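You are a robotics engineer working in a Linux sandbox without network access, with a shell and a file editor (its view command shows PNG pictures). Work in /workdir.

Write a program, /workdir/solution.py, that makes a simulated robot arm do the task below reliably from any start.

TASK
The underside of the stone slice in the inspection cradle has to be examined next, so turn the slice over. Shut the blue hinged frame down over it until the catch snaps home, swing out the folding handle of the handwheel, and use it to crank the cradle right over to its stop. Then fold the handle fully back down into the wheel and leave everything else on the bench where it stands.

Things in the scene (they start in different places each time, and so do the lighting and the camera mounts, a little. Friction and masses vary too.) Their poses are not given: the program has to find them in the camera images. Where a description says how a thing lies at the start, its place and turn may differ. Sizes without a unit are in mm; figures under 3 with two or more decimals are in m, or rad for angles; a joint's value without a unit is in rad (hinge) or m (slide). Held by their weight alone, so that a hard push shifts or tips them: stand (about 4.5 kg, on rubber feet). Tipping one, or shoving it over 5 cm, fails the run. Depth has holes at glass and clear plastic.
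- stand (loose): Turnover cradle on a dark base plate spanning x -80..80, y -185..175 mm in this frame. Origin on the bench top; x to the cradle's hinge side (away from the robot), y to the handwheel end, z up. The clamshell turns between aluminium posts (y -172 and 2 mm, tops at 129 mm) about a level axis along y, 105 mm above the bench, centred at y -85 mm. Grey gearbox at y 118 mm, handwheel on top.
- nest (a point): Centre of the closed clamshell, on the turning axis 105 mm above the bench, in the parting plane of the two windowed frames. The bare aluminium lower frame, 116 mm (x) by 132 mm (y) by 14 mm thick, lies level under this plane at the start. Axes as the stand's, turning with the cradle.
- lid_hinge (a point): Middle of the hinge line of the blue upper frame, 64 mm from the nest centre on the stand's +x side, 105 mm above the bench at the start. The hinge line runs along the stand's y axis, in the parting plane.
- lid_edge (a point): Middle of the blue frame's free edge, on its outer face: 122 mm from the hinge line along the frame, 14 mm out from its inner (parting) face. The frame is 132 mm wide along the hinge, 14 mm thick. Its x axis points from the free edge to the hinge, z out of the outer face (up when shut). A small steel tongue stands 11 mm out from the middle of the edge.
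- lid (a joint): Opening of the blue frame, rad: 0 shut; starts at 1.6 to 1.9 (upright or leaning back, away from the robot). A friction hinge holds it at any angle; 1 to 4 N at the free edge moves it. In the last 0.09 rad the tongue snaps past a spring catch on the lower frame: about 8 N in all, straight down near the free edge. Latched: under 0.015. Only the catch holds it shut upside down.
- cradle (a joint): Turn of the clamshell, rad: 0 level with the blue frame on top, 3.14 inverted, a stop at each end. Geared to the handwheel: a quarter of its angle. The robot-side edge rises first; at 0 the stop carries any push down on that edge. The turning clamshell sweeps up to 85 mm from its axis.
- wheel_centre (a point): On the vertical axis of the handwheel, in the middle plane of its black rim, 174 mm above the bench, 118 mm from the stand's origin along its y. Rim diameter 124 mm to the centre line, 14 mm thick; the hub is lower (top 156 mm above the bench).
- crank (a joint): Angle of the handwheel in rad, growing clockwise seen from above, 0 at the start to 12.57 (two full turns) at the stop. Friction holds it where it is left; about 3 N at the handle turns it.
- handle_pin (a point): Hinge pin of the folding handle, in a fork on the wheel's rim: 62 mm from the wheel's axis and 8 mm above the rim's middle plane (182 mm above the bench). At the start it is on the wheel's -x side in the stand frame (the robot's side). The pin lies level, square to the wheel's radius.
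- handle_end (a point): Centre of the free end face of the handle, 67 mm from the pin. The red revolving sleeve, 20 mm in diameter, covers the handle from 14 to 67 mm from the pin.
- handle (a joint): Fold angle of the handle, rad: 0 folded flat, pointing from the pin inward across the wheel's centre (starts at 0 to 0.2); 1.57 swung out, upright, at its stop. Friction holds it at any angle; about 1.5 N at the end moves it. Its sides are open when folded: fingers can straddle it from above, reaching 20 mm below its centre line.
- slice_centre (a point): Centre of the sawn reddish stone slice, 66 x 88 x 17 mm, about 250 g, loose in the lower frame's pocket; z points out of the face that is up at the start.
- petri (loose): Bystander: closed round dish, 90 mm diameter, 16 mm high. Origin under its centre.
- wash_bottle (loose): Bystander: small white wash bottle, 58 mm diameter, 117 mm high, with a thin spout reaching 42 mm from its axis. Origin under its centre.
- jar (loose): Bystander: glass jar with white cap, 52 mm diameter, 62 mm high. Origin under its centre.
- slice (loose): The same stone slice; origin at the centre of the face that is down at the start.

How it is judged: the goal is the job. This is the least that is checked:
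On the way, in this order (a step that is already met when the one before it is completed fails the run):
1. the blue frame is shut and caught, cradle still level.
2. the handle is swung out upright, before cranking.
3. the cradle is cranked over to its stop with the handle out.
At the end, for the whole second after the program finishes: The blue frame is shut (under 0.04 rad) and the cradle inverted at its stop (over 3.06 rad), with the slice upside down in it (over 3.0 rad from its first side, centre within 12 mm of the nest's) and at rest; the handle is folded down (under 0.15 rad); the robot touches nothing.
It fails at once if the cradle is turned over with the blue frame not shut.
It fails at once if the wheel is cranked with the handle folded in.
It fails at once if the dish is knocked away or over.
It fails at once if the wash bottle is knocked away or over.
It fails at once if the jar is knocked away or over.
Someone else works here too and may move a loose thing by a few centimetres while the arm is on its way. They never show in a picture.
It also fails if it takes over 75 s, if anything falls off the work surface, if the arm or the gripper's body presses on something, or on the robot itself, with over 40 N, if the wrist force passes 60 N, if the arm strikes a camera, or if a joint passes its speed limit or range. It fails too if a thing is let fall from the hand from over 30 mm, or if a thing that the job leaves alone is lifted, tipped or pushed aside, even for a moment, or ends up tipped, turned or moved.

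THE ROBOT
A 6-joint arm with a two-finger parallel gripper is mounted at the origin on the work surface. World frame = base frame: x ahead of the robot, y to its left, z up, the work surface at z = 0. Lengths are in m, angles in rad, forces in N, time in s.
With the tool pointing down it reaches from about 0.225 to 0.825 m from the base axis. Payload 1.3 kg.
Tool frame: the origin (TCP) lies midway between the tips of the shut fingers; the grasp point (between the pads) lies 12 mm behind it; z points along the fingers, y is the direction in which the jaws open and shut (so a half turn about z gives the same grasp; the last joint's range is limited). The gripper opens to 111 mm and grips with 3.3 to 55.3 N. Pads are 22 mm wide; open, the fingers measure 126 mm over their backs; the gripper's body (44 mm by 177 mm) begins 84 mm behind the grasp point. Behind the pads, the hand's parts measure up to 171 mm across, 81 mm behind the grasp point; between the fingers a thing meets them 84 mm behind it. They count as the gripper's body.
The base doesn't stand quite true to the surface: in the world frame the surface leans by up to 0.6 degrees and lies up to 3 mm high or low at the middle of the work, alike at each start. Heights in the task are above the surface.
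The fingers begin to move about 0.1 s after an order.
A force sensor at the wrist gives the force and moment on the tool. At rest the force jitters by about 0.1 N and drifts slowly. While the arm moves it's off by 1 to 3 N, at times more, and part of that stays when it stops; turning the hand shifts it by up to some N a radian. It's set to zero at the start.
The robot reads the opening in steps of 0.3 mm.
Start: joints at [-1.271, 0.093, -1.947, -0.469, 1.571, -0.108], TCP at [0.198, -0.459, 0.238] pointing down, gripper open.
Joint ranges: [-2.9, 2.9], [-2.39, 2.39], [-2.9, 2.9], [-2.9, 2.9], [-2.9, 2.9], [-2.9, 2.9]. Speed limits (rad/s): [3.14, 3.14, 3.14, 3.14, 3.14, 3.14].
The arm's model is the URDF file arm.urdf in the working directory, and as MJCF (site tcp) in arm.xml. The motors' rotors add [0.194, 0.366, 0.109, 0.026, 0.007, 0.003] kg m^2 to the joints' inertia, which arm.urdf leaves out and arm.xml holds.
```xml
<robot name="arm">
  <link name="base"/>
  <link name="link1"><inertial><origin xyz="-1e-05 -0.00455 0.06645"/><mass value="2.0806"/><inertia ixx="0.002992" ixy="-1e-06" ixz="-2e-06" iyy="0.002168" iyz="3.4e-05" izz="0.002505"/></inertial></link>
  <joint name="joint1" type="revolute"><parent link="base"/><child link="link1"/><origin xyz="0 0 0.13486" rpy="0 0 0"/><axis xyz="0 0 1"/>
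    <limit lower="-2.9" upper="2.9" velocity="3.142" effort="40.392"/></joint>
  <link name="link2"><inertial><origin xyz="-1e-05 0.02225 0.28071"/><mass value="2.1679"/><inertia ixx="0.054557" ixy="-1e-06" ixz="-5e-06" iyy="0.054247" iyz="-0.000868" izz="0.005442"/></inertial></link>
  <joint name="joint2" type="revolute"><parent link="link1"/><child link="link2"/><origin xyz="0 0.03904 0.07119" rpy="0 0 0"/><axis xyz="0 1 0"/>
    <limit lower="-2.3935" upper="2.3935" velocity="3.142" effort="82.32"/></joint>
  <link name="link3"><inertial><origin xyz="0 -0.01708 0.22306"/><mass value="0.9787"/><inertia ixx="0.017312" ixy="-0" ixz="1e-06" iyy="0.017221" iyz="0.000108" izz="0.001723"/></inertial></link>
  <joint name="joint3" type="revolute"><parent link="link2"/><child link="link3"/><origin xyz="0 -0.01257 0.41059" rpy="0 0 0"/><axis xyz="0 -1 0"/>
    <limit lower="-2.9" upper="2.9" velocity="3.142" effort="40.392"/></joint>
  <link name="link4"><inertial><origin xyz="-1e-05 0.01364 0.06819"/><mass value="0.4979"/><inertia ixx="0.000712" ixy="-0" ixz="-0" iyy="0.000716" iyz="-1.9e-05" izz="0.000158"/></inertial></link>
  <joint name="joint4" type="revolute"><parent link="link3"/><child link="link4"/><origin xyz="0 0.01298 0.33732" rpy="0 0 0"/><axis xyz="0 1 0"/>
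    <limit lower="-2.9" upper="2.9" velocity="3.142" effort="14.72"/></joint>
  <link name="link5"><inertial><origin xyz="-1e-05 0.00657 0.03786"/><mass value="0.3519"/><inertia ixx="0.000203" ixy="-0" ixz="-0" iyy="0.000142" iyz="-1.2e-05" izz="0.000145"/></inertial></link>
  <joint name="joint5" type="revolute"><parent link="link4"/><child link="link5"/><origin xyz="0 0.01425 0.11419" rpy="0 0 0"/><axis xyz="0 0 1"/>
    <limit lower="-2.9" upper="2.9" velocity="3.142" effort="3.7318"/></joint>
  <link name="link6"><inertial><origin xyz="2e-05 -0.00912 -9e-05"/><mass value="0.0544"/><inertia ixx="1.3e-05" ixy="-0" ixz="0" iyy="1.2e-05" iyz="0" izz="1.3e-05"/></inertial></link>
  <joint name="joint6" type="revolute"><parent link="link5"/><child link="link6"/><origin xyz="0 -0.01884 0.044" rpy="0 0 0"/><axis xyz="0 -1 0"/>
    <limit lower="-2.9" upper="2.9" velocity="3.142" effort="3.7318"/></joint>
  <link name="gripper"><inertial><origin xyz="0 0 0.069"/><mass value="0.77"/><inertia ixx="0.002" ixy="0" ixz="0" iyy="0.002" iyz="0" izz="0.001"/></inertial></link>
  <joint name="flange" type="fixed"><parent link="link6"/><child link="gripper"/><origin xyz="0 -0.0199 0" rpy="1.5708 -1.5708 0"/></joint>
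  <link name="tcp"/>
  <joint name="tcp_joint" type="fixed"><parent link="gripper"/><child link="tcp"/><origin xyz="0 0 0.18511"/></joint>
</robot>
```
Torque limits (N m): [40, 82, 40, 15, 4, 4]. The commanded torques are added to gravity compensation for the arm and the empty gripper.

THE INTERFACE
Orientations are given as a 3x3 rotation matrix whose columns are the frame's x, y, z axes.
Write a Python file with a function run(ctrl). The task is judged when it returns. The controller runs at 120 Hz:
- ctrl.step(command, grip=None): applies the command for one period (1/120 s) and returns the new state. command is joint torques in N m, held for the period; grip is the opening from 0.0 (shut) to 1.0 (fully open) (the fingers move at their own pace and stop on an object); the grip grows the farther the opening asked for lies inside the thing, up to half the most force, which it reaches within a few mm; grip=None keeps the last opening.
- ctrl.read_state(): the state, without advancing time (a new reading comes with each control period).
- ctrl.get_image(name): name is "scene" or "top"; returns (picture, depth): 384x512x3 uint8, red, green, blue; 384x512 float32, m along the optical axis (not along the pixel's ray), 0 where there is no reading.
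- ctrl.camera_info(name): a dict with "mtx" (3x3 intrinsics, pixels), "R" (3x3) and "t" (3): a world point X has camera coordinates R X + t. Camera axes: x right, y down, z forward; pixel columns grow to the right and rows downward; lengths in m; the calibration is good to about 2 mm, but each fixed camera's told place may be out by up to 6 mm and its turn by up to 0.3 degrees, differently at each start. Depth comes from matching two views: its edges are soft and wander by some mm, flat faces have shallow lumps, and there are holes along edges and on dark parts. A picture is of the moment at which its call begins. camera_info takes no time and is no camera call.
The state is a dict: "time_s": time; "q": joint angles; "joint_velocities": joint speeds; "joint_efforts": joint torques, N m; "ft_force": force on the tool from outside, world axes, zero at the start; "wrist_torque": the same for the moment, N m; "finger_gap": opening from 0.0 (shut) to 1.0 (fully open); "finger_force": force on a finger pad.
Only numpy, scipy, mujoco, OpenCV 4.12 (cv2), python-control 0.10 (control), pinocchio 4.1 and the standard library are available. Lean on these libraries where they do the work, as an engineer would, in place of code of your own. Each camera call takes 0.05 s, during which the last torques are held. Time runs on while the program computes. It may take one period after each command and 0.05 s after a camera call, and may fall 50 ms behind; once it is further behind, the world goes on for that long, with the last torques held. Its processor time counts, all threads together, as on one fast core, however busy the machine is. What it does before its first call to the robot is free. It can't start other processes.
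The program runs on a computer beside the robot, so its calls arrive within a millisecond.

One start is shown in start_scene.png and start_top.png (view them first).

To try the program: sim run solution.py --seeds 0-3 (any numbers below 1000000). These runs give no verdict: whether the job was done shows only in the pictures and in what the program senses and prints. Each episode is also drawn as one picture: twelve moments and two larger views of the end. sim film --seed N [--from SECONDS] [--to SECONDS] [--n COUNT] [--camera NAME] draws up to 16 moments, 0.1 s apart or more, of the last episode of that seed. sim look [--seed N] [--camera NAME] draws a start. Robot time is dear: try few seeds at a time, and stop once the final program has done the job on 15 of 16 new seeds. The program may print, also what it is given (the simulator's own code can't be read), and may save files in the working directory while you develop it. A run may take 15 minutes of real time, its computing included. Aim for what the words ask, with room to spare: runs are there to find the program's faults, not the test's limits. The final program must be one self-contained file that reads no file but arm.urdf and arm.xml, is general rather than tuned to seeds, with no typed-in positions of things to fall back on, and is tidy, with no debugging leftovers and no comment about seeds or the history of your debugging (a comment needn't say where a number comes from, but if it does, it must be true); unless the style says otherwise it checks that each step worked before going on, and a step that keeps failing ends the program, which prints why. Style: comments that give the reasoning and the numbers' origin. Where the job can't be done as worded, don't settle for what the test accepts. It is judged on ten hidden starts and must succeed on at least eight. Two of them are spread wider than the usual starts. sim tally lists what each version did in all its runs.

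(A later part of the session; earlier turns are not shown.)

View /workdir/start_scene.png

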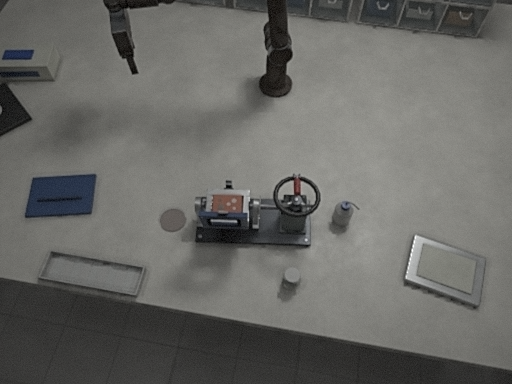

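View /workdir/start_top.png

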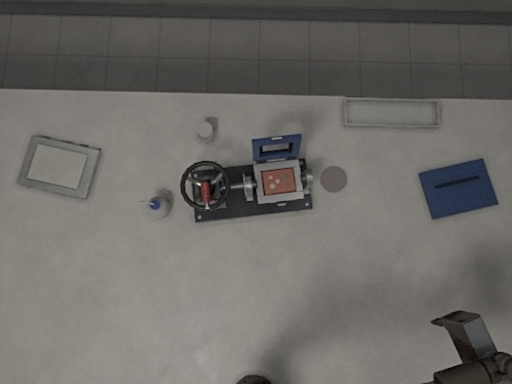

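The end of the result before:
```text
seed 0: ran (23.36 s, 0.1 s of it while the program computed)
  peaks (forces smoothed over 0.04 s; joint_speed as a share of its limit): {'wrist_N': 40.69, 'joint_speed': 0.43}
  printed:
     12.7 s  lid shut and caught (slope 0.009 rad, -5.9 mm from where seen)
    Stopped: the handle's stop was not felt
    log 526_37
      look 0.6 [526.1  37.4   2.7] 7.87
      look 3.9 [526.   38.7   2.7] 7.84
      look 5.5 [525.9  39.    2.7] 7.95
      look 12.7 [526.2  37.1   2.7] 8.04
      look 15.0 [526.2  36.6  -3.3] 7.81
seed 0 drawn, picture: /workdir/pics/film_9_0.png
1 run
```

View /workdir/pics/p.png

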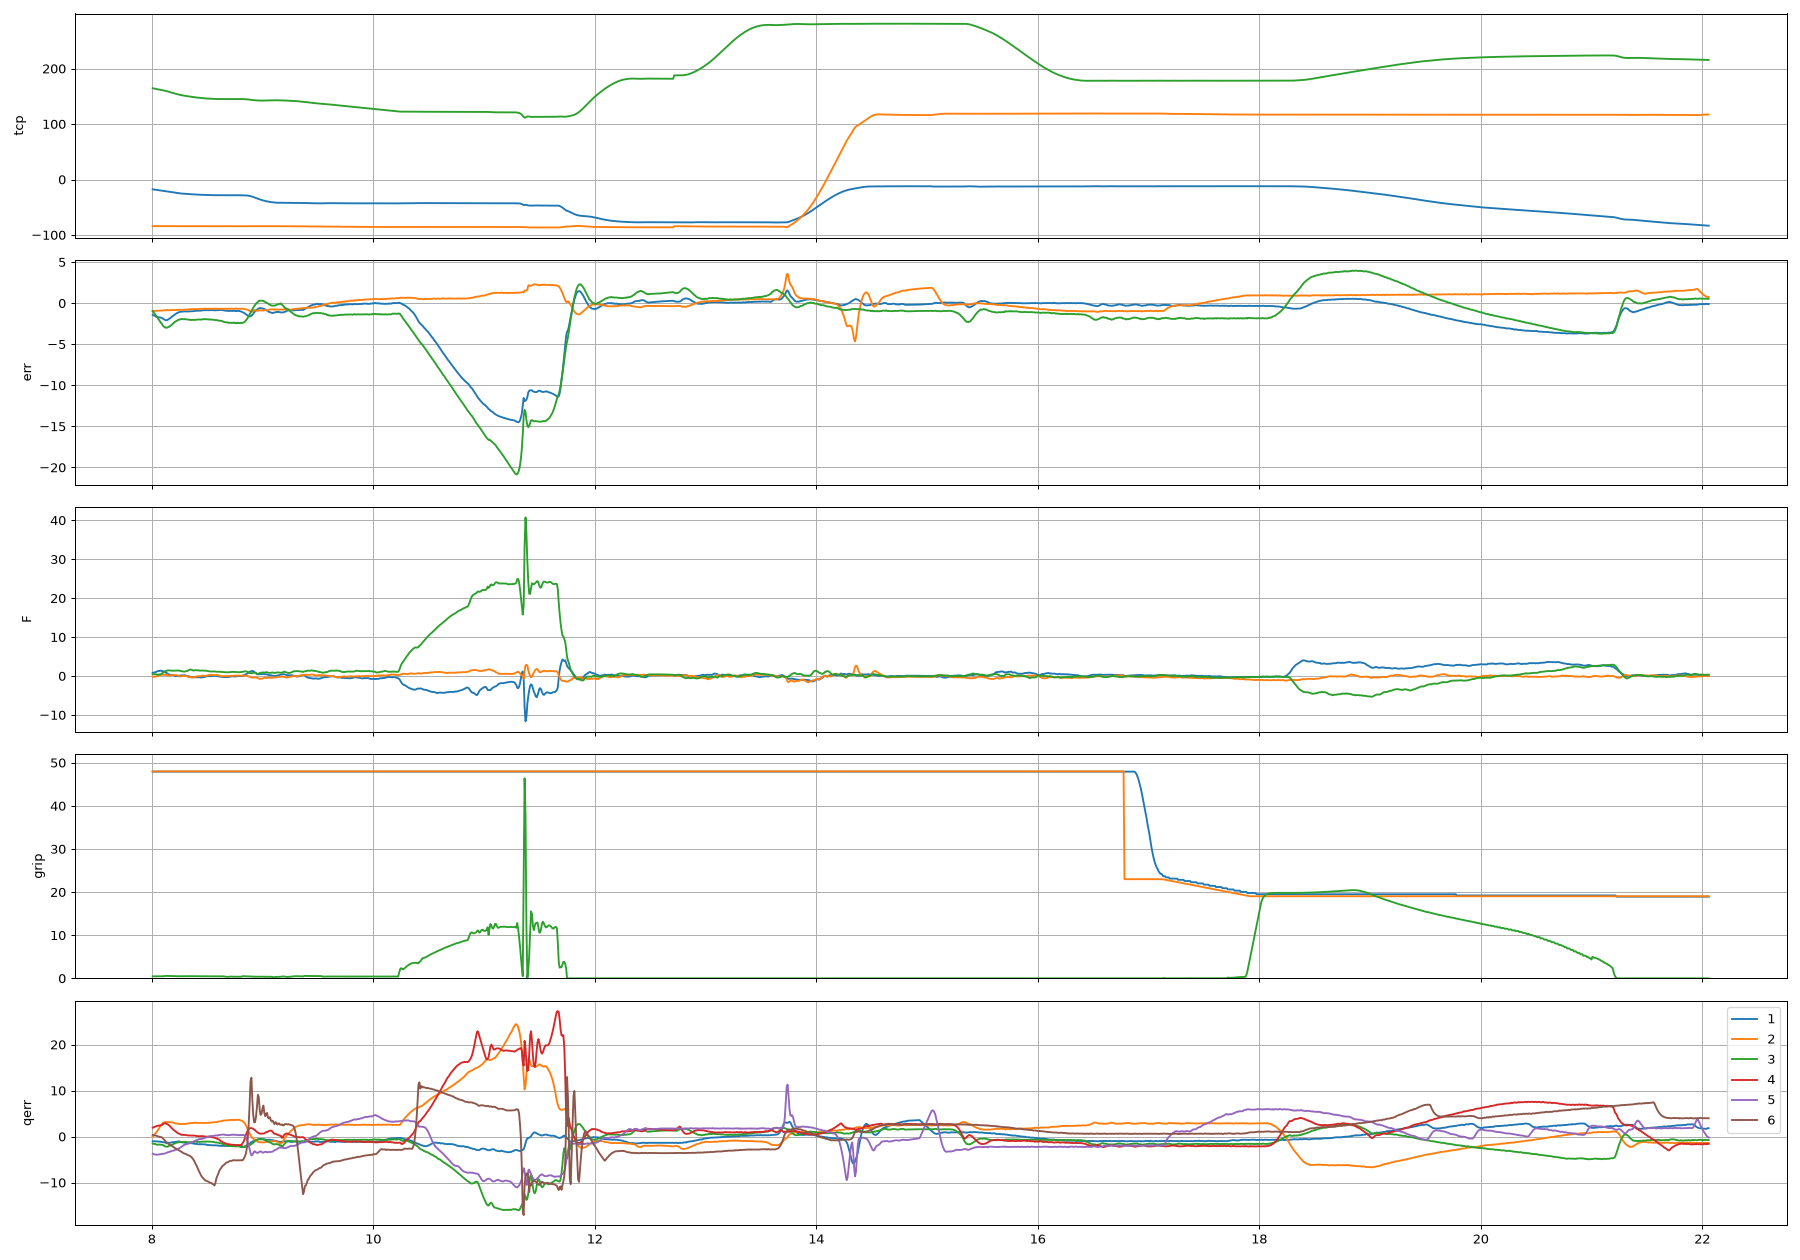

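```bash
cd /workdir; sim film --seed 0 --from 18 --to 22 --n 4; python - <<'E'
import pickle,numpy as np
L,V=pickle.load(open('data/log_last.pkl','rb'))
np.set_printoptions(precision=1,suppress=True,linewidth=150)
for r in L[(L[:,0]>10.1)&(L[:,0]<11.6)][::6]: print(round(r[0],2),r[4:7]*1e3,r[7:10],r[25:28]*1e2)
for r in L[(L[:,0]>17.8)][::18]: print(round(r[0],2),r[4:7]*1e3,r[7:10],r[10:13]*[1e3,1e3,1],r[25:28]*1e2)
E
python -c "
import cv2
a=cv2.imread('/workdir/pics/part_0_0.png');print(a.shape)
b=cv2.imread('/workdir/start_scene.png')[0:100,80:180];c=cv2.imread('/workdir/start_top.png')[284:384,410:510]
cv2.imwrite('/workdir/pics/p.png',cv2.resize(cv2.hconcat([b,c]),None,fx=8,fy=8,interpolation=cv2.INTER_CUBIC))"
```

View /workdir/pics/part_0_0.png

View /workdir/pics/p.png

```text
picture: /workdir/pics/part_1_0.png
10.11 [-42.9 -85.5 125.2] [-0.5  0.2  1.3] [-5.3 33.9  4.6]
10.16 [-42.9 -85.6 124.2] [-0.3  0.4  1.1] [-5.5 32.4  4.1]
10.21 [-43.  -85.6 123.1] [-0.4  0.3  1.1] [-5.7 34.3  5.2]
10.26 [-43.  -85.7 122.4] [-1.9  0.6  3.2] [13.8 88.5  5.9]
10.31 [-42.9 -85.7 122.4] [-2.8  0.5  5.3] [15.5 95.3  5.6]
10.36 [-42.9 -85.6 122.3] [-3.4  0.6  7. ] [ 19.2 103.6   6.9]
10.41 [-42.6 -85.5 122.3] [-3.2  0.7  7.4] [17.5 80.8  9.3]
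10.46 [-42.5 -85.5 122.2] [-3.5  0.7  9.1] [ 24.3 110.4  13.6]
10.51 [-42.5 -85.5 122.2] [-3.9  0.9 10.6] [ 31.1 117.6  16.5]
10.56 [-42.5 -85.5 122.1] [-4.2  1.1 12. ] [ 28.6 118.3  18.2]
10.61 [-42.5 -85.5 122.1] [-4.3  1.  13.2] [ 28.4 118.8  19.5]
10.66 [-42.5 -85.5 122.1] [-4.2  0.8 14.4] [ 28.  118.1  21.7]
10.71 [-42.5 -85.6 122. ] [-4.1  0.8 15.6] [ 27.9 116.6  23.3]
10.76 [-42.5 -85.6 122.1] [-4.   0.9 16.5] [ 32.8 101.7  24.8]
10.81 [-42.6 -85.5 122. ] [-3.5  1.  17.3] [36.6 88.8 25.3]
10.86 [-42.6 -85.6 122. ] [-3.   1.1 18.1] [43.4 95.9 25.8]
10.91 [-42.6 -85.6 121.9] [-4.4  1.5 21. ] [ 54.8 127.9  28.7]
10.96 [-42.7 -85.5 121.9] [-3.8  1.3 21.6] [41.  73.9 27.2]
11.01 [-42.7 -85.6 121.9] [-2.8  1.5 22.1] [55.2 76.7 29.9]
11.06 [-42.7 -85.6 121.5] [-3.6  1.6 23.4] [59.1 99.6 29.7]
11.11 [-42.8 -85.5 121.2] [-2.6  1.  24.1] [48.7 65.9 29.4]
11.16 [-42.8 -85.6 121.1] [-1.8  0.6 23.8] [43.8 50.6 28.9]
11.21 [-42.9 -85.6 121.1] [-1.6  0.6 23.7] [41.5 46.9 28.4]
11.26 [-42.9 -85.6 121.1] [-1.5  0.5 23.6] [47.1 48.  30.7]
11.31 [-42.9 -85.6 120.5] [-3.1  1.1 25. ] [62.  88.7 32.9]
11.36 [-46.1 -85.6 112.6] [-0.5 -0.7 18. ] [ 14.6  28.8 -24.2]
11.41 [-47.  -86.5 113.6] [-3.7  0.6 21.1] [  2.3   8.  -11.3]
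11.46 [-46.8 -86.6 113. ] [-4.5  1.3 23.7] [ 84.3 175.5   3.1]
11.51 [-47.  -86.5 113.1] [-3.1  0.9 22.7] [37.4 71.1 -1.1]
11.56 [-46.9 -86.6 113.1] [-4.3  1.2 24.1] [44.6 87.3 -0.3]
17.81 [-12.1 117.2 178.1] [-0.2 -0.7 -0.3] [20.3 19.6  0.3] [-19.9  22.4   4.6]
17.96 [-12.1 117.1 178.2] [-0.2 -1.  -0.3] [19.8 19.  10. ] [-22.8  24.2   5.4]
18.11 [-12.1 117.  178.2] [-0.2 -1.1 -0.2] [19.5 19.  19.8] [-25.   24.7   4.6]
18.26 [-12.1 117.1 178.2] [ 0.4 -1.1 -0.2] [19.5 19.  19.8] [-22.4  -0.9   6.1]
18.41 [-12.6 117.  179.7] [ 4.  -0.8 -4.1] [19.5 19.  19.8] [-16.1 -70.9   6.2]
18.56 [-14.8 117.  184.4] [ 3.2 -0.5 -4.1] [19.5 19.  20. ] [-12.8 -57.9   6.3]
18.71 [-17.4 117.  189.7] [ 3.5 -0.1 -4.7] [19.5 19.  20.2] [ -7.5 -65.3   5.4]
18.86 [-20.5 117.  194.6] [ 3.4  0.3 -4.8] [19.5 19.  20.5] [ -6.4 -63.1   5.7]
19.01 [-24.  116.9 199.6] [ 2.2 -0.4 -5.3] [19.5 19.  19.5] [ -5.3 -32.7   5.3]
19.16 [-28.  116.9 204.4] [ 2.1 -0.2 -4. ] [19.5 19.  18.1] [ -4.8 -34.8   5.8]
19.31 [-32.3 116.9 208.8] [ 1.9  0.1 -3.4] [19.5 19.  16.9] [ -5.3 -31.8   6.7]
19.46 [-36.9 116.9 212.7] [ 2.4  0.2 -2.7] [19.5 19.  15.8] [ -3.8 -34.8   3.7]
19.61 [-41.3 116.9 215.8] [ 3.1  0.2 -2. ] [19.5 19.  14.8] [ -4.4 -36.7   5. ]
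19.76 [-45.1 116.9 218. ] [ 2.7  0.  -1.2] [19.5 19.  14. ] [ -2.8 -38.3   6.1]
19.91 [-48.2 116.8 219.5] [ 2.7 -0.1 -0.9] [19.2 19.  13.2] [ -4.  -41.1   6. ]
20.06 [-51.  116.8 220.7] [ 3.   0.  -0.4] [19.2 19.  12.4] [ -3.6 -42.7   5. ]
20.21 [-53.2 116.8 221.4] [3.2 0.1 0.2] [19.2 19.  11.7] [ -2.5 -44.1   6.7]
20.36 [-55.2 116.8 222. ] [ 3.1 -0.   0.4] [19.2 19.  10.8] [ -5.  -43.    3.8]
20.51 [-57.3 116.8 222.5] [ 3.3 -0.2  0.8] [19.2 19.   9.5] [ -4.6 -42.6   4.9]
20.66 [-59.3 116.8 223. ] [ 3.5 -0.1  1.3] [19.2 19.   8.4] [ -2.8 -44.7   5.1]
20.81 [-61.5 116.8 223.3] [ 3.  -0.   2.2] [19.2 19.   6.7] [ -4.  -41.4   4.6]
20.96 [-63.8 116.8 223.6] [ 2.8 -0.2  2.4] [19.2 19.   5. ] [ -4.5 -37.3   4.7]
21.11 [-66.1 116.7 223.7] [ 2.7 -0.1  2.9] [19.2 19.   3.8] [ -2.4 -31.5   5.1]
21.26 [-70.6 116.6 221.1] [ 1.  -0.4  1. ] [19. 19.  0.] [-6.3 23.   4.5]
21.41 [-73.2 116.4 219.4] [0.2 0.2 0.3] [19. 19.  0.] [-8.2 19.7  5.5]
21.56 [-76.  116.6 218.4] [-0.   0.2 -0.1] [19. 19.  0.] [-9.9 18.9  6.1]
21.71 [-78.7 116.5 217.3] [ 0.1 -0.1 -0.2] [19. 19.  0.] [-7.5 21.9  6.6]
21.86 [-80.4 116.4 216.8] [ 0.6 -0.1  0.3] [19. 19.  0.] [-8.7 20.1  5.5]
22.01 [-82.6 116.9 215.9] [0.1 0.  0.4] [19. 19.  0.] [-6.9 20.   3.4]
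(900, 1200, 3)
```

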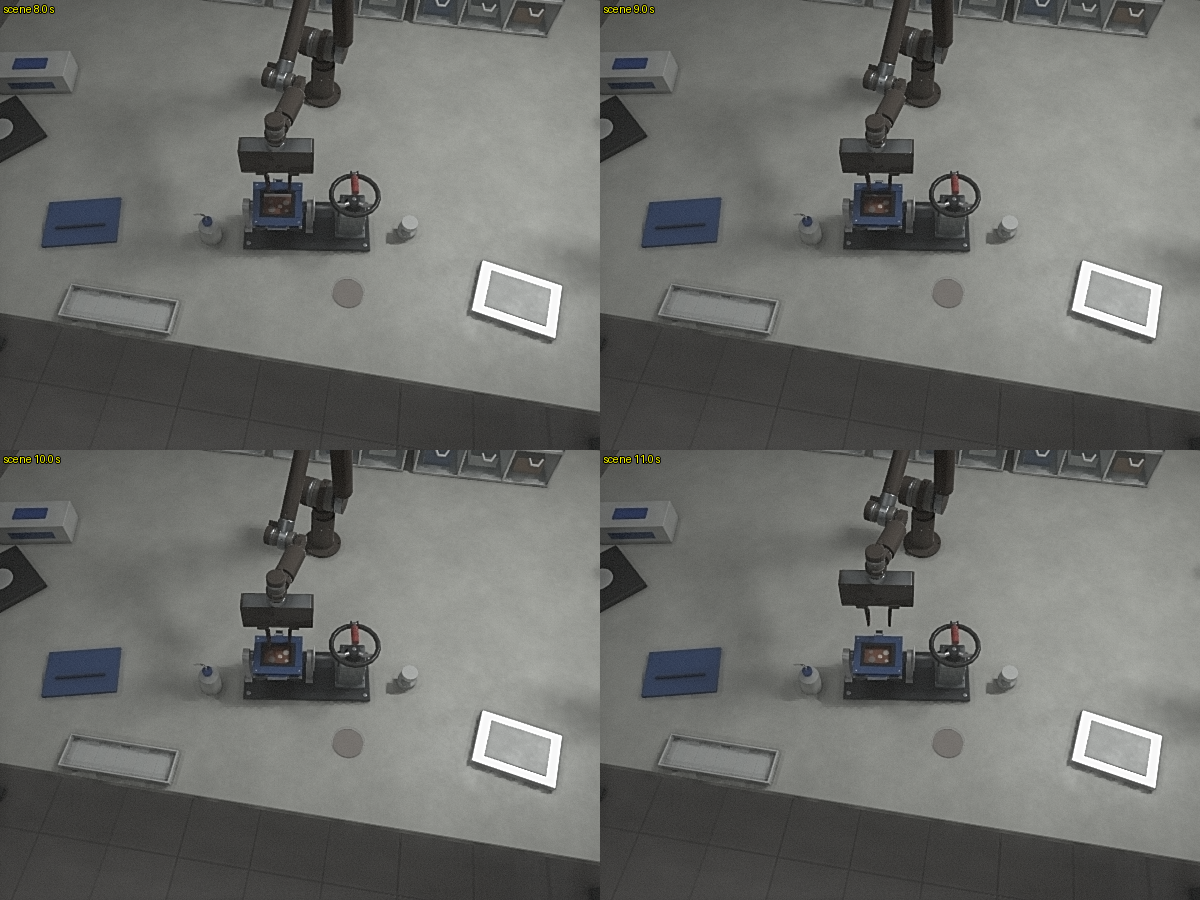

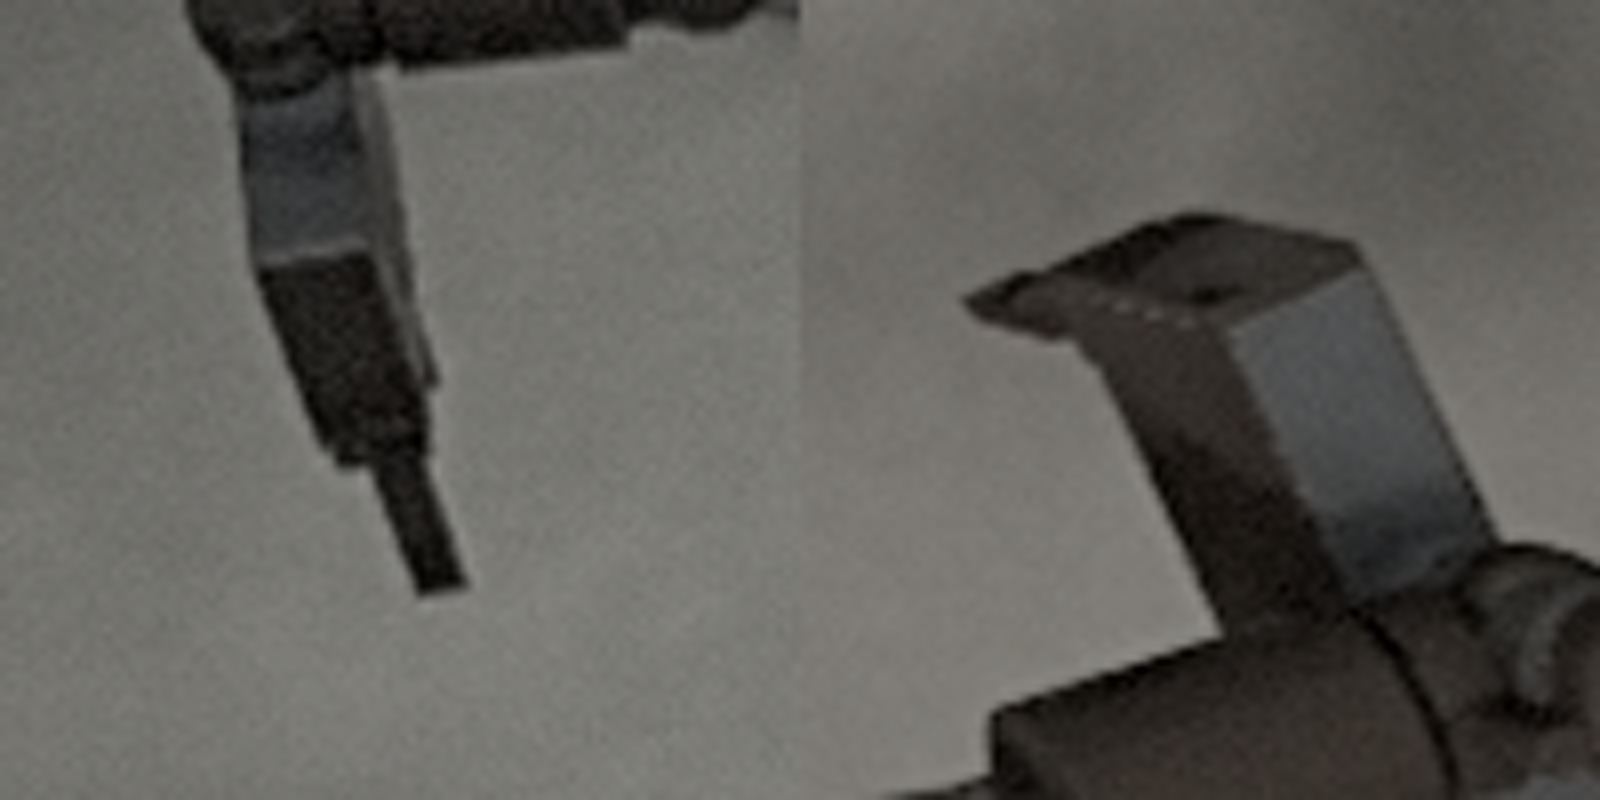

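```bash
cd /workdir; python - <<'E'
s=open('solution.py').read()
i=s.index('    # The handle.\n'); j=s.index('def run(ctrl)')
s=s[:i]+'''    # The handle.

    def on_handle(self, fold, radius):
        """TCP position that puts the grasp point on the handle's axis, `radius` from the pin."""
        pin, axis = handle_line(fold, self.crank)
        return pin + radius * axis - GRASP_DEPTH * EZ

    def feel_handle_end(self):
        """Touch the folded handle's end with the shut fingers, to learn the cameras' x error.

        The push runs along the handle and through the wheel's axis, so it turns neither.
        """
        def touching():
            fold = self.view.handle_angles()[0]
            return self.on_handle(fold, SLEEVE_TO) + (PAD_HALF + SLEEVE_RADIUS * np.sin(fold)) * EX

        self.arm.opening = 0.0
        self.hover(lambda: touching() + 0.014 * EX)
        expected = touching()
        point = expected + 0.014 * EX
        self.descend(point)
        while self.force()[0] < 3.0:
            if point[0] < expected[0] - 0.018:
                raise StepFailed("the handle's end was not felt")
            point[0] -= 0.015 * DT
            self.servo(point)
        error = self.tcp()[0] - expected[0]
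        self.move(self.target() + 0.004 * EX)
        self.correct(error * EX)
        self.say(f"handle's end felt {error * 1e3:+.1f} mm from where seen")

    def grip(self, squeeze):
        """Close on the sleeve, asking for an opening `squeeze` less than its diameter."""
        arm = self.arm
        arm.opening = 2 * SLEEVE_RADIUS - squeeze
        arm.hold(0.6)
        if arm.state["finger_force"] < 3.0 or abs(arm.gap - 2 * SLEEVE_RADIUS) > 0.003:
            raise StepFailed(f"the sleeve is not between the fingers (gap {arm.gap * 1e3:.0f} mm)")

    def let_go(self):
        """Take the load off the wrist, then open."""
        self.arm.move(self.arm.tcp)
        self.arm.opening = STRADDLE
        self.arm.hold(0.35)

    def swing(self, fold, goal):
        """Carry the pinched handle from `fold` to its stop at `goal`; it pivots between the pads."""
        sense = np.sign(goal - UPRIGHT / 2)
        offset = self.target() - self.on_handle(fold, PINCH_RADIUS)
        rate = 0.0
        while True:
            _, axis = handle_line(fold, self.crank)
            _, ahead = handle_line(fold + sense * UPRIGHT, self.crank)
            force = self.force()
            resistance, to_go = -force @ ahead, sense * (goal - fold)
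            if to_go < 0.3 and resistance > 7.0:
                return
            if to_go < -0.45:
                raise StepFailed("the handle's stop was not felt")
            if np.linalg.norm(force) > BUMP + 2:
                raise StepFailed("the handle will not swing")
            rate = min(rate + 2.0 * DT, np.interp(to_go, [0.0, 0.4], [0.25, 0.8]))
            fold += sense * rate * DT
            offset += 0.004 * DT * (beyond(force @ axis, 1.5) * axis + beyond(force[1], 1.0) * EY)
            self.servo(self.on_handle(fold, PINCH_RADIUS) + offset)

    def raise_handle(self):
        self.arm.opening = STRADDLE
        self.arm.hold(0.5)
        fold = np.clip(self.view.handle_angles()[0], 0, UPRIGHT)
        self.descend(self.on_handle(fold, PINCH_RADIUS))
        self.grip(0.001)
        self.swing(fold, UPRIGHT)
        self.say(f"stop at {np.round((self.tcp()-self.on_handle(UPRIGHT, PINCH_RADIUS))*1e3,1)}")
        self.let_go()
        self.look()
        fold, c = self.view.handle_angles()
        if fold < UPRIGHT - 0.15:
            raise StepFailed(f"the handle stands at only {fold:.2f} rad")
        self.say(f"handle upright ({fold:.2f} rad) {c}")

    def turn_wheel(self):
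        """Carry the upright handle round the wheel until the cradle's stop is felt."""
        self.descend(self.on_handle(UPRIGHT, CRANK_RADIUS))
        self.grip(0.004)
        offset = (self.tcp() - self.on_handle(UPRIGHT, CRANK_RADIUS)) * EY
        self.move(self.on_handle(UPRIGHT, CRANK_RADIUS) + offset)
        rate = 0.0
        while True:
            radial, ahead = outward(self.crank), outward(self.crank + UPRIGHT)
            force = self.force()
            resistance, to_go = -force @ ahead, CRANK_TRAVEL - self.crank
            if to_go < 0.3 and resistance > 9.0:
                break
            if to_go < -0.6:
                raise StepFailed("the cradle's stop was not felt")
            if np.linalg.norm(force) > BUMP + 4:
                raise StepFailed("the wheel will not turn")
            rate = min(rate + 1.5 * DT, np.interp(to_go, [0.1, 0.9], [0.3, 1.2]))
            self.crank += rate * DT
            offset += 0.002 * DT * (beyond(force @ radial + 2.0, 0.5) * radial + beyond(force[2], 2.0) * EZ)
            self.servo(self.on_handle(UPRIGHT, CRANK_RADIUS) + offset)
        self.say(f"stop at {self.crank:.2f} {np.round(offset*1e3,1)}")
        self.crank = CRANK_TRAVEL
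        self.say(f"{np.round((self.tcp()-self.on_handle(UPRIGHT, CRANK_RADIUS))*1e3,1)}")
        self.let_go()
        self.look()
        self.say(f"{self.view.shell_top()} {self.view.handle_angles()}")

    def fold_handle(self):
        self.descend(self.on_handle(UPRIGHT, PINCH_RADIUS))
        self.grip(0.001)
        self.swing(UPRIGHT, 0.0)
        self.say(f"stop at {np.round((self.tcp()-self.on_handle(0, PINCH_RADIUS))*1e3,1)}")
        self.let_go()
        self.rise()
        self.arm.hold(0.1)
        self.look()
        self.say(f"{self.view.shell_top()} {self.view.handle_angles()}")


'''+s[j:]
s=s.replace("job.shut_lid, job.raise","job.shut_lid, job.feel_handle_end, job.raise")
s=s.replace("GRASP_RADIUS = 0.050 ","PINCH_RADIUS = 0.065\nCRANK_RADIUS = 0.045 ")
s=s.replace("""        self.eyes.correct(height_error * EZ)
        self.view.stand = Frame(self.stand.rot, self.stand.pos + height_error * EZ)
""","""        self.correct(height_error * EZ)
""")
s=s.replace('''    def press_down(''','''    def correct(self, error):
        """Shift the cameras' idea of the stand by an error that touch has shown."""
        shift = self.stand.rot @ error
        for frame in (self.eyes.bench, self.stand):
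            frame.pos = frame.pos + shift

    def descend(self, point):
        """A move that should touch nothing, with a fresh force zero at its end."""
        if not self.move(point, speed=0.10, limit=BUMP):
            raise StepFailed("the fingers met something on their way")
        self.arm.hold(0.05)
        self.arm.tare()

    def press_down(''')
i=s.index("\n    def correct(self, shift)"); j=s.index("\n\n# ----",i)
s=s[:i]+s[j:]
s=s.replace("point[2] -= 0.020 * DT","point[2] -= 0.045 * DT")
open('solution.py','w').write(s)
E
sim run dev/log.py --seeds 1 --film; python dev/plot.py last 8 70
```

View /workdir/pics/p.png

```text
seed 1: ran (45.15 s, 0.16 s of it while the program computed)
  peaks (forces smoothed over 0.04 s; joint_speed as a share of its limit): {'wrist_N': 40.23, 'joint_speed': 0.41}
  printed:
     11.4 s  lid shut and caught (slope 0.011 rad, +4.0 mm from where seen)
     16.7 s  handle's end felt +1.1 mm from where seen
     21.3 s  stop at [-5.1 -4.8 -1.8]
     22.2 s  handle upright (1.60 rad) 0.011150305919433497
     36.3 s  stop at 12.81 [-2.6 -8.4  1.8]
     36.3 s  [ 2.9 -5.6  2.1]
     37.2 s  (np.float64(0.0073632146418246645), np.float64(0.0)) [1.57351363 0.0634093 ]
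     41.7 s  stop at [ 3.6 -4.8 -2.9]
     43.8 s  (np.float64(0.0003837012791276742), np.float64(0.0)) [-0.02385138  0.09439844]
    log 549_42
      look 0.6 [548.9  42.1  -6.5] -11.2
      look 3.8 [548.5  42.7  -6.5] -11.12
      look 5.3 [548.9  43.9  -6.5] -11.22
      look 11.4 [548.6  40.5  -6.5] -10.94
      look 13.7 [548.2  40.7  -2.5] -11.2
      look 22.2 [549.8  42.4  -2.5] -11.25
      look 37.2 [548.5  40.9  -2.5] -11.39
      look 43.8 [549.   41.7  -2.5] -11.14
seed 1 drawn, picture: /workdir/pics/film_10_1.png
1 run
```

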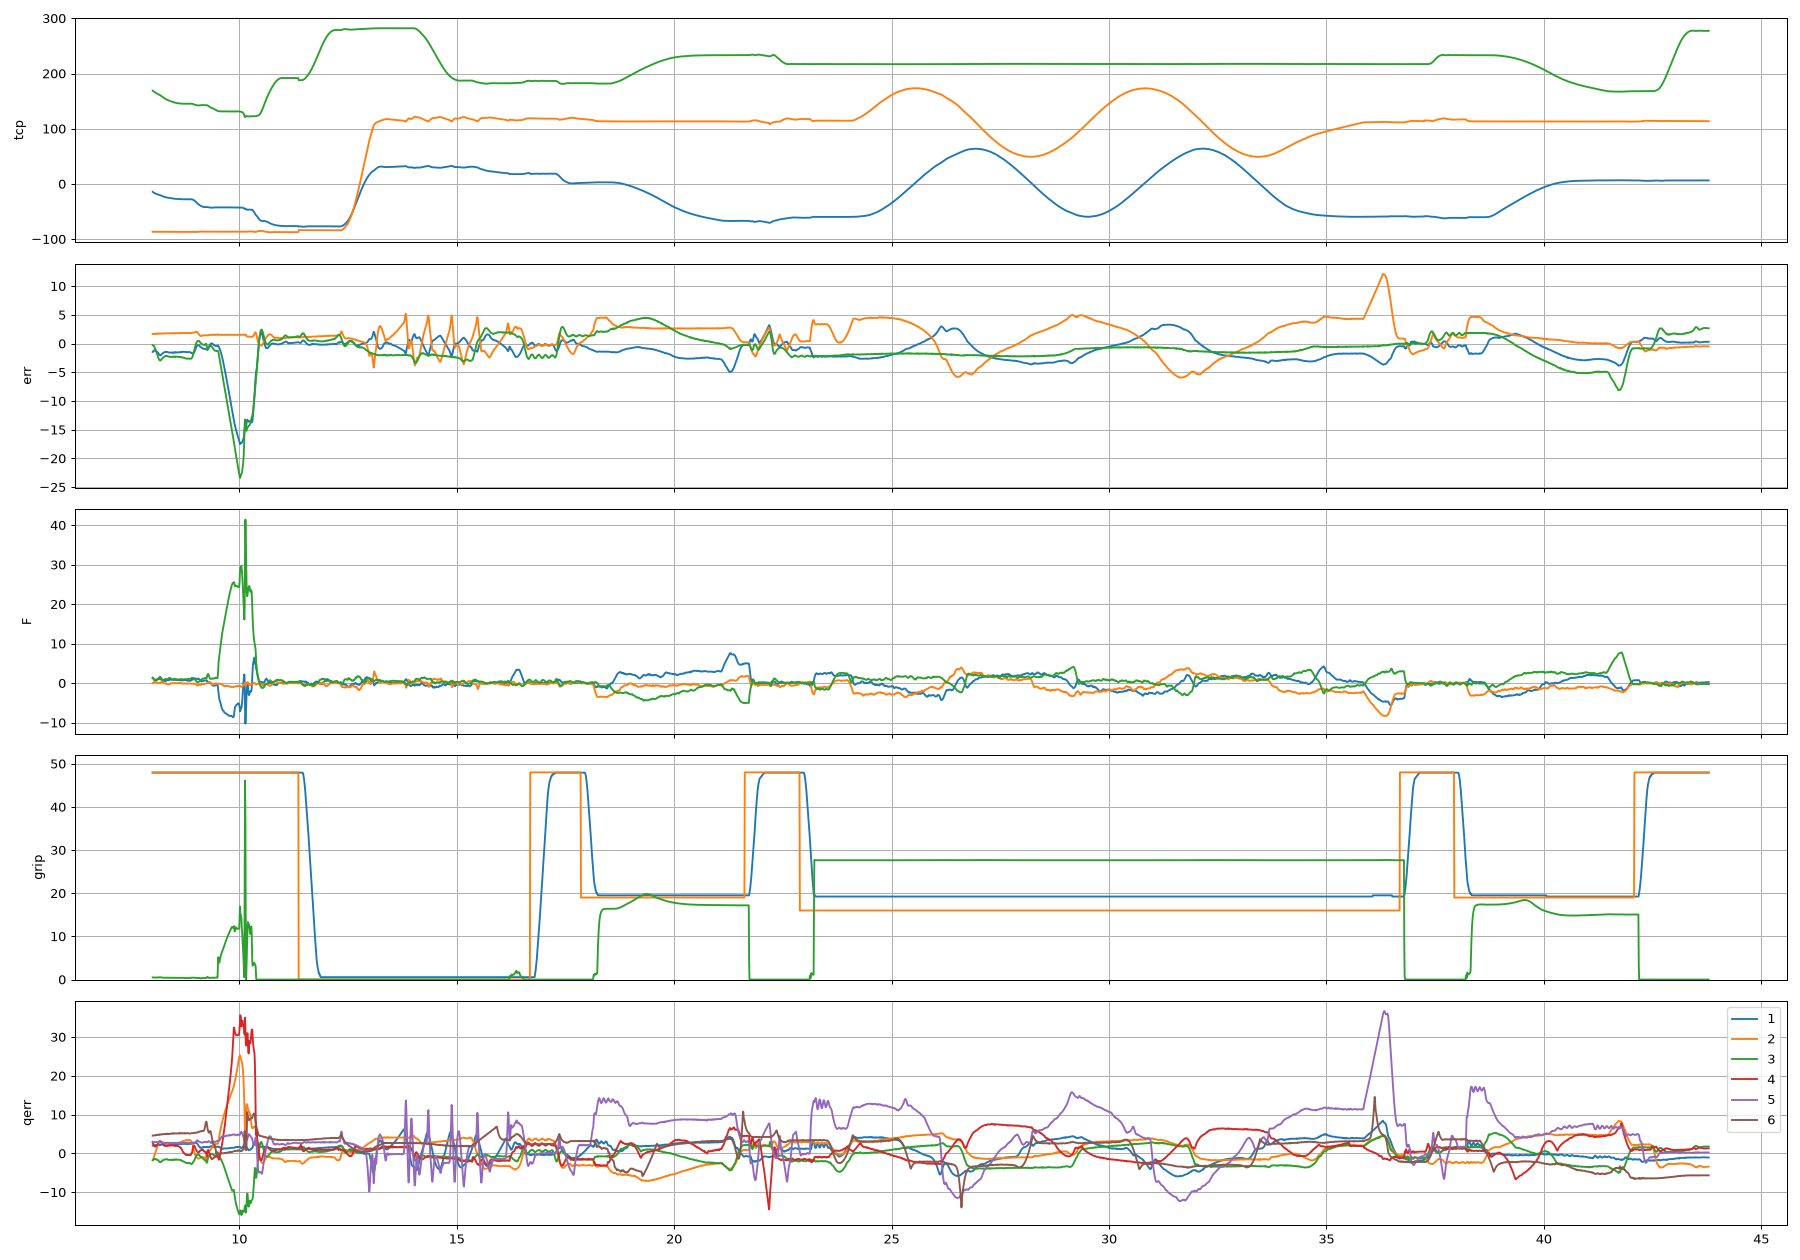

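View /workdir/pics/film_10_1.png

```bash
cd /workdir; python - <<'E'
import pickle,numpy as np
L,V=pickle.load(open('data/log_last.pkl','rb'))
np.set_printoptions(precision=1,suppress=True,linewidth=170)
for r in L[(L[:,0]>9.4)&(L[:,0]<10.4)][::2]: print(round(r[0],2),r[1:4]*1e3,r[4:7]*1e3,r[7:10],r[25:28]*1e2,round(r[12],1))
E
```

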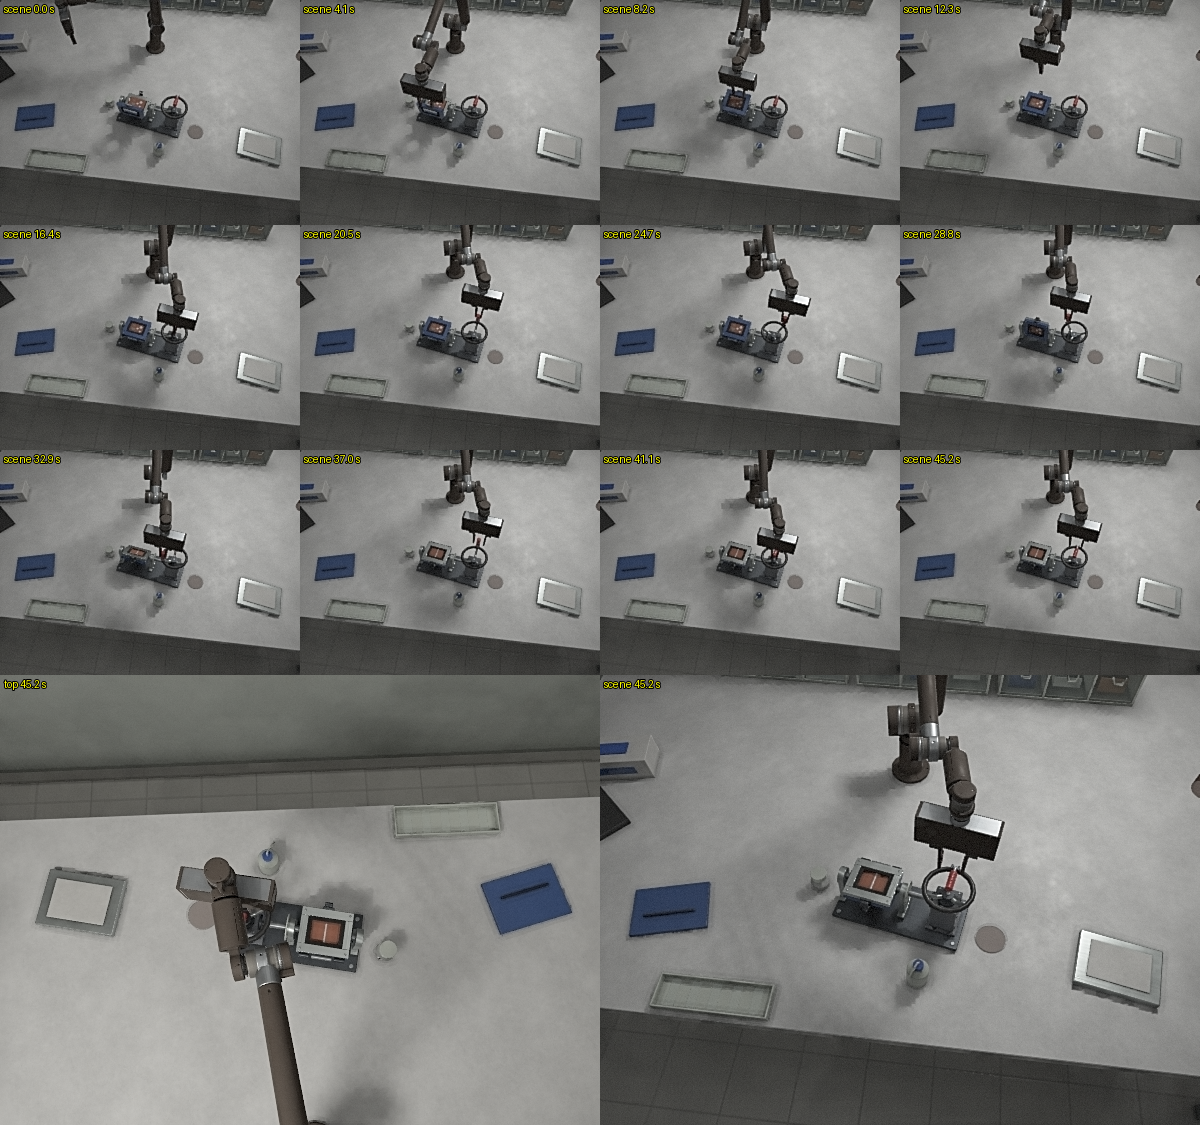

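```text
9.41 [-43.  -85.  135.2] [-42.8 -86.5 136.1] [-0.6 -0.2  1.1] [-3.  12.8  2.4] 0.4
9.43 [-43.  -85.  134.4] [-42.7 -86.5 135.5] [-0.7 -0.1  1.2] [-2.   9.9  4.3] 0.4
9.44 [-43.  -85.  133.7] [-42.6 -86.5 134.9] [-0.6 -0.1  1.4] [-0.3 10.7  4.6] 0.4
9.46 [-43.  -85.  132.9] [-42.6 -86.5 134.2] [-0.5 -0.1  1.3] [-1.9 12.2  5.8] 0.4
9.48 [-43.  -85.  132.2] [-42.6 -86.5 133.5] [-0.5 -0.2  1.3] [-2.4 11.4  2.2] 0.4
9.49 [-43.  -85.  131.4] [-42.6 -86.5 132.7] [-0.5 -0.1  1.3] [-3.6 13.8  5.7] 0.4
9.51 [-43.  -85.  130.7] [-42.7 -86.6 131.9] [-0.9 -0.1  2.1] [-3.5 43.9  4. ] 2.9
9.52 [-43.  -85.  129.9] [-42.6 -86.6 131.6] [-2.8 -0.1  5.3] [ -6.8 126.9   2.3] 4.8
9.54 [-43.3 -85.  129.2] [-42.5 -86.5 131.6] [-4.  -0.1  7. ] [ -7.5 126.5   3.9] 3.9
9.56 [-43.6 -85.  128.4] [-42.5 -86.5 131.5] [-4.6 -0.1  8.5] [ -8.4 127.3   3.9] 4.8
9.57 [-44.  -85.  127.7] [-42.5 -86.5 131.5] [-5.3 -0.2 10.1] [-11.8 143.3   5. ] 5.5
9.59 [-44.4 -85.  126.9] [-42.5 -86.5 131.4] [-6.1 -0.3 11.5] [-14.3 154.6   2.7] 6.1
9.61 [-44.9 -85.  126.2] [-42.5 -86.5 131.4] [-6.6 -0.4 12.7] [-17.8 158.    3.8] 6.6
9.62 [-45.5 -85.  125.4] [-42.5 -86.5 131.4] [-6.9 -0.6 13.8] [-15.9 161.    3.5] 7.0
9.64 [-46.1 -85.  124.7] [-42.5 -86.5 131.4] [-7.2 -0.6 14.7] [-15.4 166.5   2.2] 7.5
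9.66 [-46.7 -85.  123.9] [-42.5 -86.5 131.3] [-7.4 -0.8 15.8] [-16.5 170.7   2.2] 8.0
9.68 [-47.4 -85.  123.2] [-42.5 -86.5 131.3] [-7.5 -0.7 16.7] [-18.4 175.1   3.2] 8.5
9.69 [-48.  -85.  122.4] [-42.5 -86.5 131.3] [-7.6 -0.7 17.7] [-17.4 175.1   1.4] 8.9
9.71 [-48.7 -85.  121.7] [-42.5 -86.5 131.3] [-7.8 -0.6 18.7] [-18.1 177.9   4. ] 9.4
9.72 [-49.4 -85.  120.9] [-42.5 -86.5 131.3] [-7.9 -0.7 19.6] [-18.8 178.3   2.9] 9.8
9.74 [-50.1 -85.  120.2] [-42.5 -86.5 131.3] [-8.  -0.7 20.7] [-18.6 177.2   1.8] 10.2
9.76 [-50.8 -85.  119.4] [-42.5 -86.5 131.3] [-8.2 -0.8 21.6] [-19.1 177.1   0.9] 10.6
9.78 [-51.5 -85.  118.7] [-42.5 -86.5 131.2] [-8.3 -0.8 22.4] [-19.2 172.8   2.2] 11.0
9.79 [-52.2 -85.  117.9] [-42.5 -86.5 131.2] [-8.3 -0.9 23.2] [-18.5 169.    0.9] 11.3
9.81 [-53.  -85.  117.2] [-42.5 -86.5 131.2] [-8.3 -1.  24. ] [-20.2 168.9   1.9] 11.7
9.82 [-53.7 -85.  116.4] [-42.5 -86.5 131.2] [-8.3 -0.9 24.7] [-20.5 175.3   2.3] 12.1
9.84 [-54.4 -85.  115.7] [-42.5 -86.5 131.3] [-8.5 -0.9 25.2] [-21.3 178.3   1. ] 12.2
9.86 [-55.2 -85.  114.9] [-42.5 -86.5 131.3] [-8.6 -1.  25.3] [-21.2 174.7   2.2] 12.0
9.88 [-55.9 -85.  114.2] [-42.6 -86.5 131.3] [-8.3 -1.  25.6] [-22.4 142.7   1. ] 12.3
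9.89 [-56.6 -85.  113.4] [-42.7 -86.5 131.3] [-6.7 -0.9 24.9] [-20.6  70.7   2.9] 11.2
9.91 [-57.2 -85.  112.7] [-42.7 -86.5 131.3] [-5.9 -0.9 24.5] [-18.7  97.3   1.9] 11.8
9.93 [-57.6 -85.  111.9] [-42.6 -86.5 131.3] [-5.7 -0.8 24.7] [-17.6  98.9   3. ] 12.0
9.94 [-58.1 -85.  111.2] [-42.7 -86.5 131.3] [-5.4 -0.7 24.6] [-17.4  91.7   1.6] 11.8
9.96 [-58.6 -85.  110.4] [-42.6 -86.5 131.4] [-5.3 -0.8 24.5] [-18.1  88.    0.3] 11.8
9.98 [-59.  -85.  109.7] [-42.7 -86.5 131.4] [-5.2 -0.8 24.4] [-20.4  89.2   2.5] 11.8
9.99 [-59.4 -85.  108.9] [-42.7 -86.5 131.4] [-5.1 -0.7 24.3] [-20.2  86.9   2.2] 11.8
10.01 [-59.8 -85.  108.2] [-42.6 -86.5 131.3] [-6.1 -0.7 25.9] [-20.1 136.3   1.9] 14.4
10.02 [-60.1 -85.  107.8] [-42.6 -86.5 131.1] [-7.1 -0.8 29.3] [-21.5 111.3   0.1] 15.1
10.04 [-60.1 -85.  107.8] [-42.8 -86.5 130.7] [-6.3 -1.  29.6] [-25.7 106.   -0.1] 14.6
10.06 [-60.1 -85.  107.8] [-42.8 -86.5 130.3] [-5.6 -0.8 28.8] [-25.2  88.8   1.4] 11.8
10.07 [-60.1 -85.  107.8] [-43.1 -86.5 129.6] [-3.2 -0.8 25.9] [-16.5 -39.4   3.6] 9.4
10.09 [-60.1 -85.  107.8] [-43.4 -86.6 128.4] [-0.5 -0.6 21.9] [-14.9 -56.2   3.8] 6.3
10.11 [-60.1 -85.  107.8] [-43.9 -86.5 126.2] [ 1.7 -0.4 17.8] [ -6.9 -86.7   6.5] 2.1
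10.12 [-60.1 -85.  107.8] [-45.5 -86.6 121.9] [ 0.6  0.  19.5] [-7.8 -2.9  4.9] 25.3
10.14 [-60.1 -85.  107.8] [-45.1 -86.6 121.3] [-10.3  -0.   41.4] [-21.1 418.2   2.3] 36.3
10.16 [-60.1 -85.  107.8] [-45.5 -86.5 122.9] [-5.6 -0.5 30.4] [-11.  -28.8   3.5] 0.0
10.18 [-60.1 -85.  107.8] [-46.7 -86.2 122.7] [-1.5 -0.  22.6] [  -3.2 -111.8    8.3] 6.0
10.19 [-60.1 -85.  107.8] [-46.8 -86.2 122.4] [-0.3  0.3 22.7] [ -9.4 -44.9   6.8] 12.6
10.21 [-60.1 -85.  107.9] [-46.6 -86.2 122.3] [-2.  -0.  23.9] [-18.3 137.6   3.7] 12.2
10.22 [-60.1 -85.  108. ] [-46.5 -86.2 122.3] [-3.1 -0.3 24.6] [-20.4  91.    5.6] 12.8
10.24 [-60.2 -85.  108.3] [-46.7 -86.2 122.4] [-2.3 -0.5 24.1] [-16.   -3.2   5.7] 11.1
10.26 [-60.2 -85.  108.6] [-46.6 -86.2 122.4] [-2.1 -0.4 23.1] [-15.3  59.2   6.2] 10.7
10.28 [-60.3 -85.  109.1] [-46.6 -86.2 122.4] [-2.1 -0.4 23.5] [-12.7  42.5   6.1] 12.3
10.29 [-60.4 -85.  109.8] [-46.8 -86.2 122.5] [-0.2 -0.3 21.8] [-11.3 -69.2   8.8] 7.8
10.31 [-60.6 -85.  110.6] [-47.5 -86.2 122.8] [ 3.7 -0.1 16.2] [  -0.2 -123.9   13.8] 3.2
10.32 [-60.8 -85.1 111.6] [-49.1 -86.4 122.7] [ 5.3  0.  12.8] [   0.5 -122.3   17.2] 3.7
10.34 [-61.  -85.1 112.7] [-51.1 -86.6 122.6] [ 6.3  0.1 10.8] [   1.  -128.4   20.1] 3.9
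10.36 [-61.3 -85.1 114.1] [-53.3 -86.9 122.5] [5.8 0.  9.7] [   1.9 -102.3   14.9] 3.6
10.38 [-61.5 -85.1 115.6] [-55.6 -87.1 122.5] [ 4.9 -0.3  8.6] [  -7.6 -104.5    6. ] 3.2
10.39 [-61.9 -85.1 117.3] [-57.1 -86.8 122.9] [ 3.5 -0.4  4.9] [-3.7 -5.   5.9] 0.0
```

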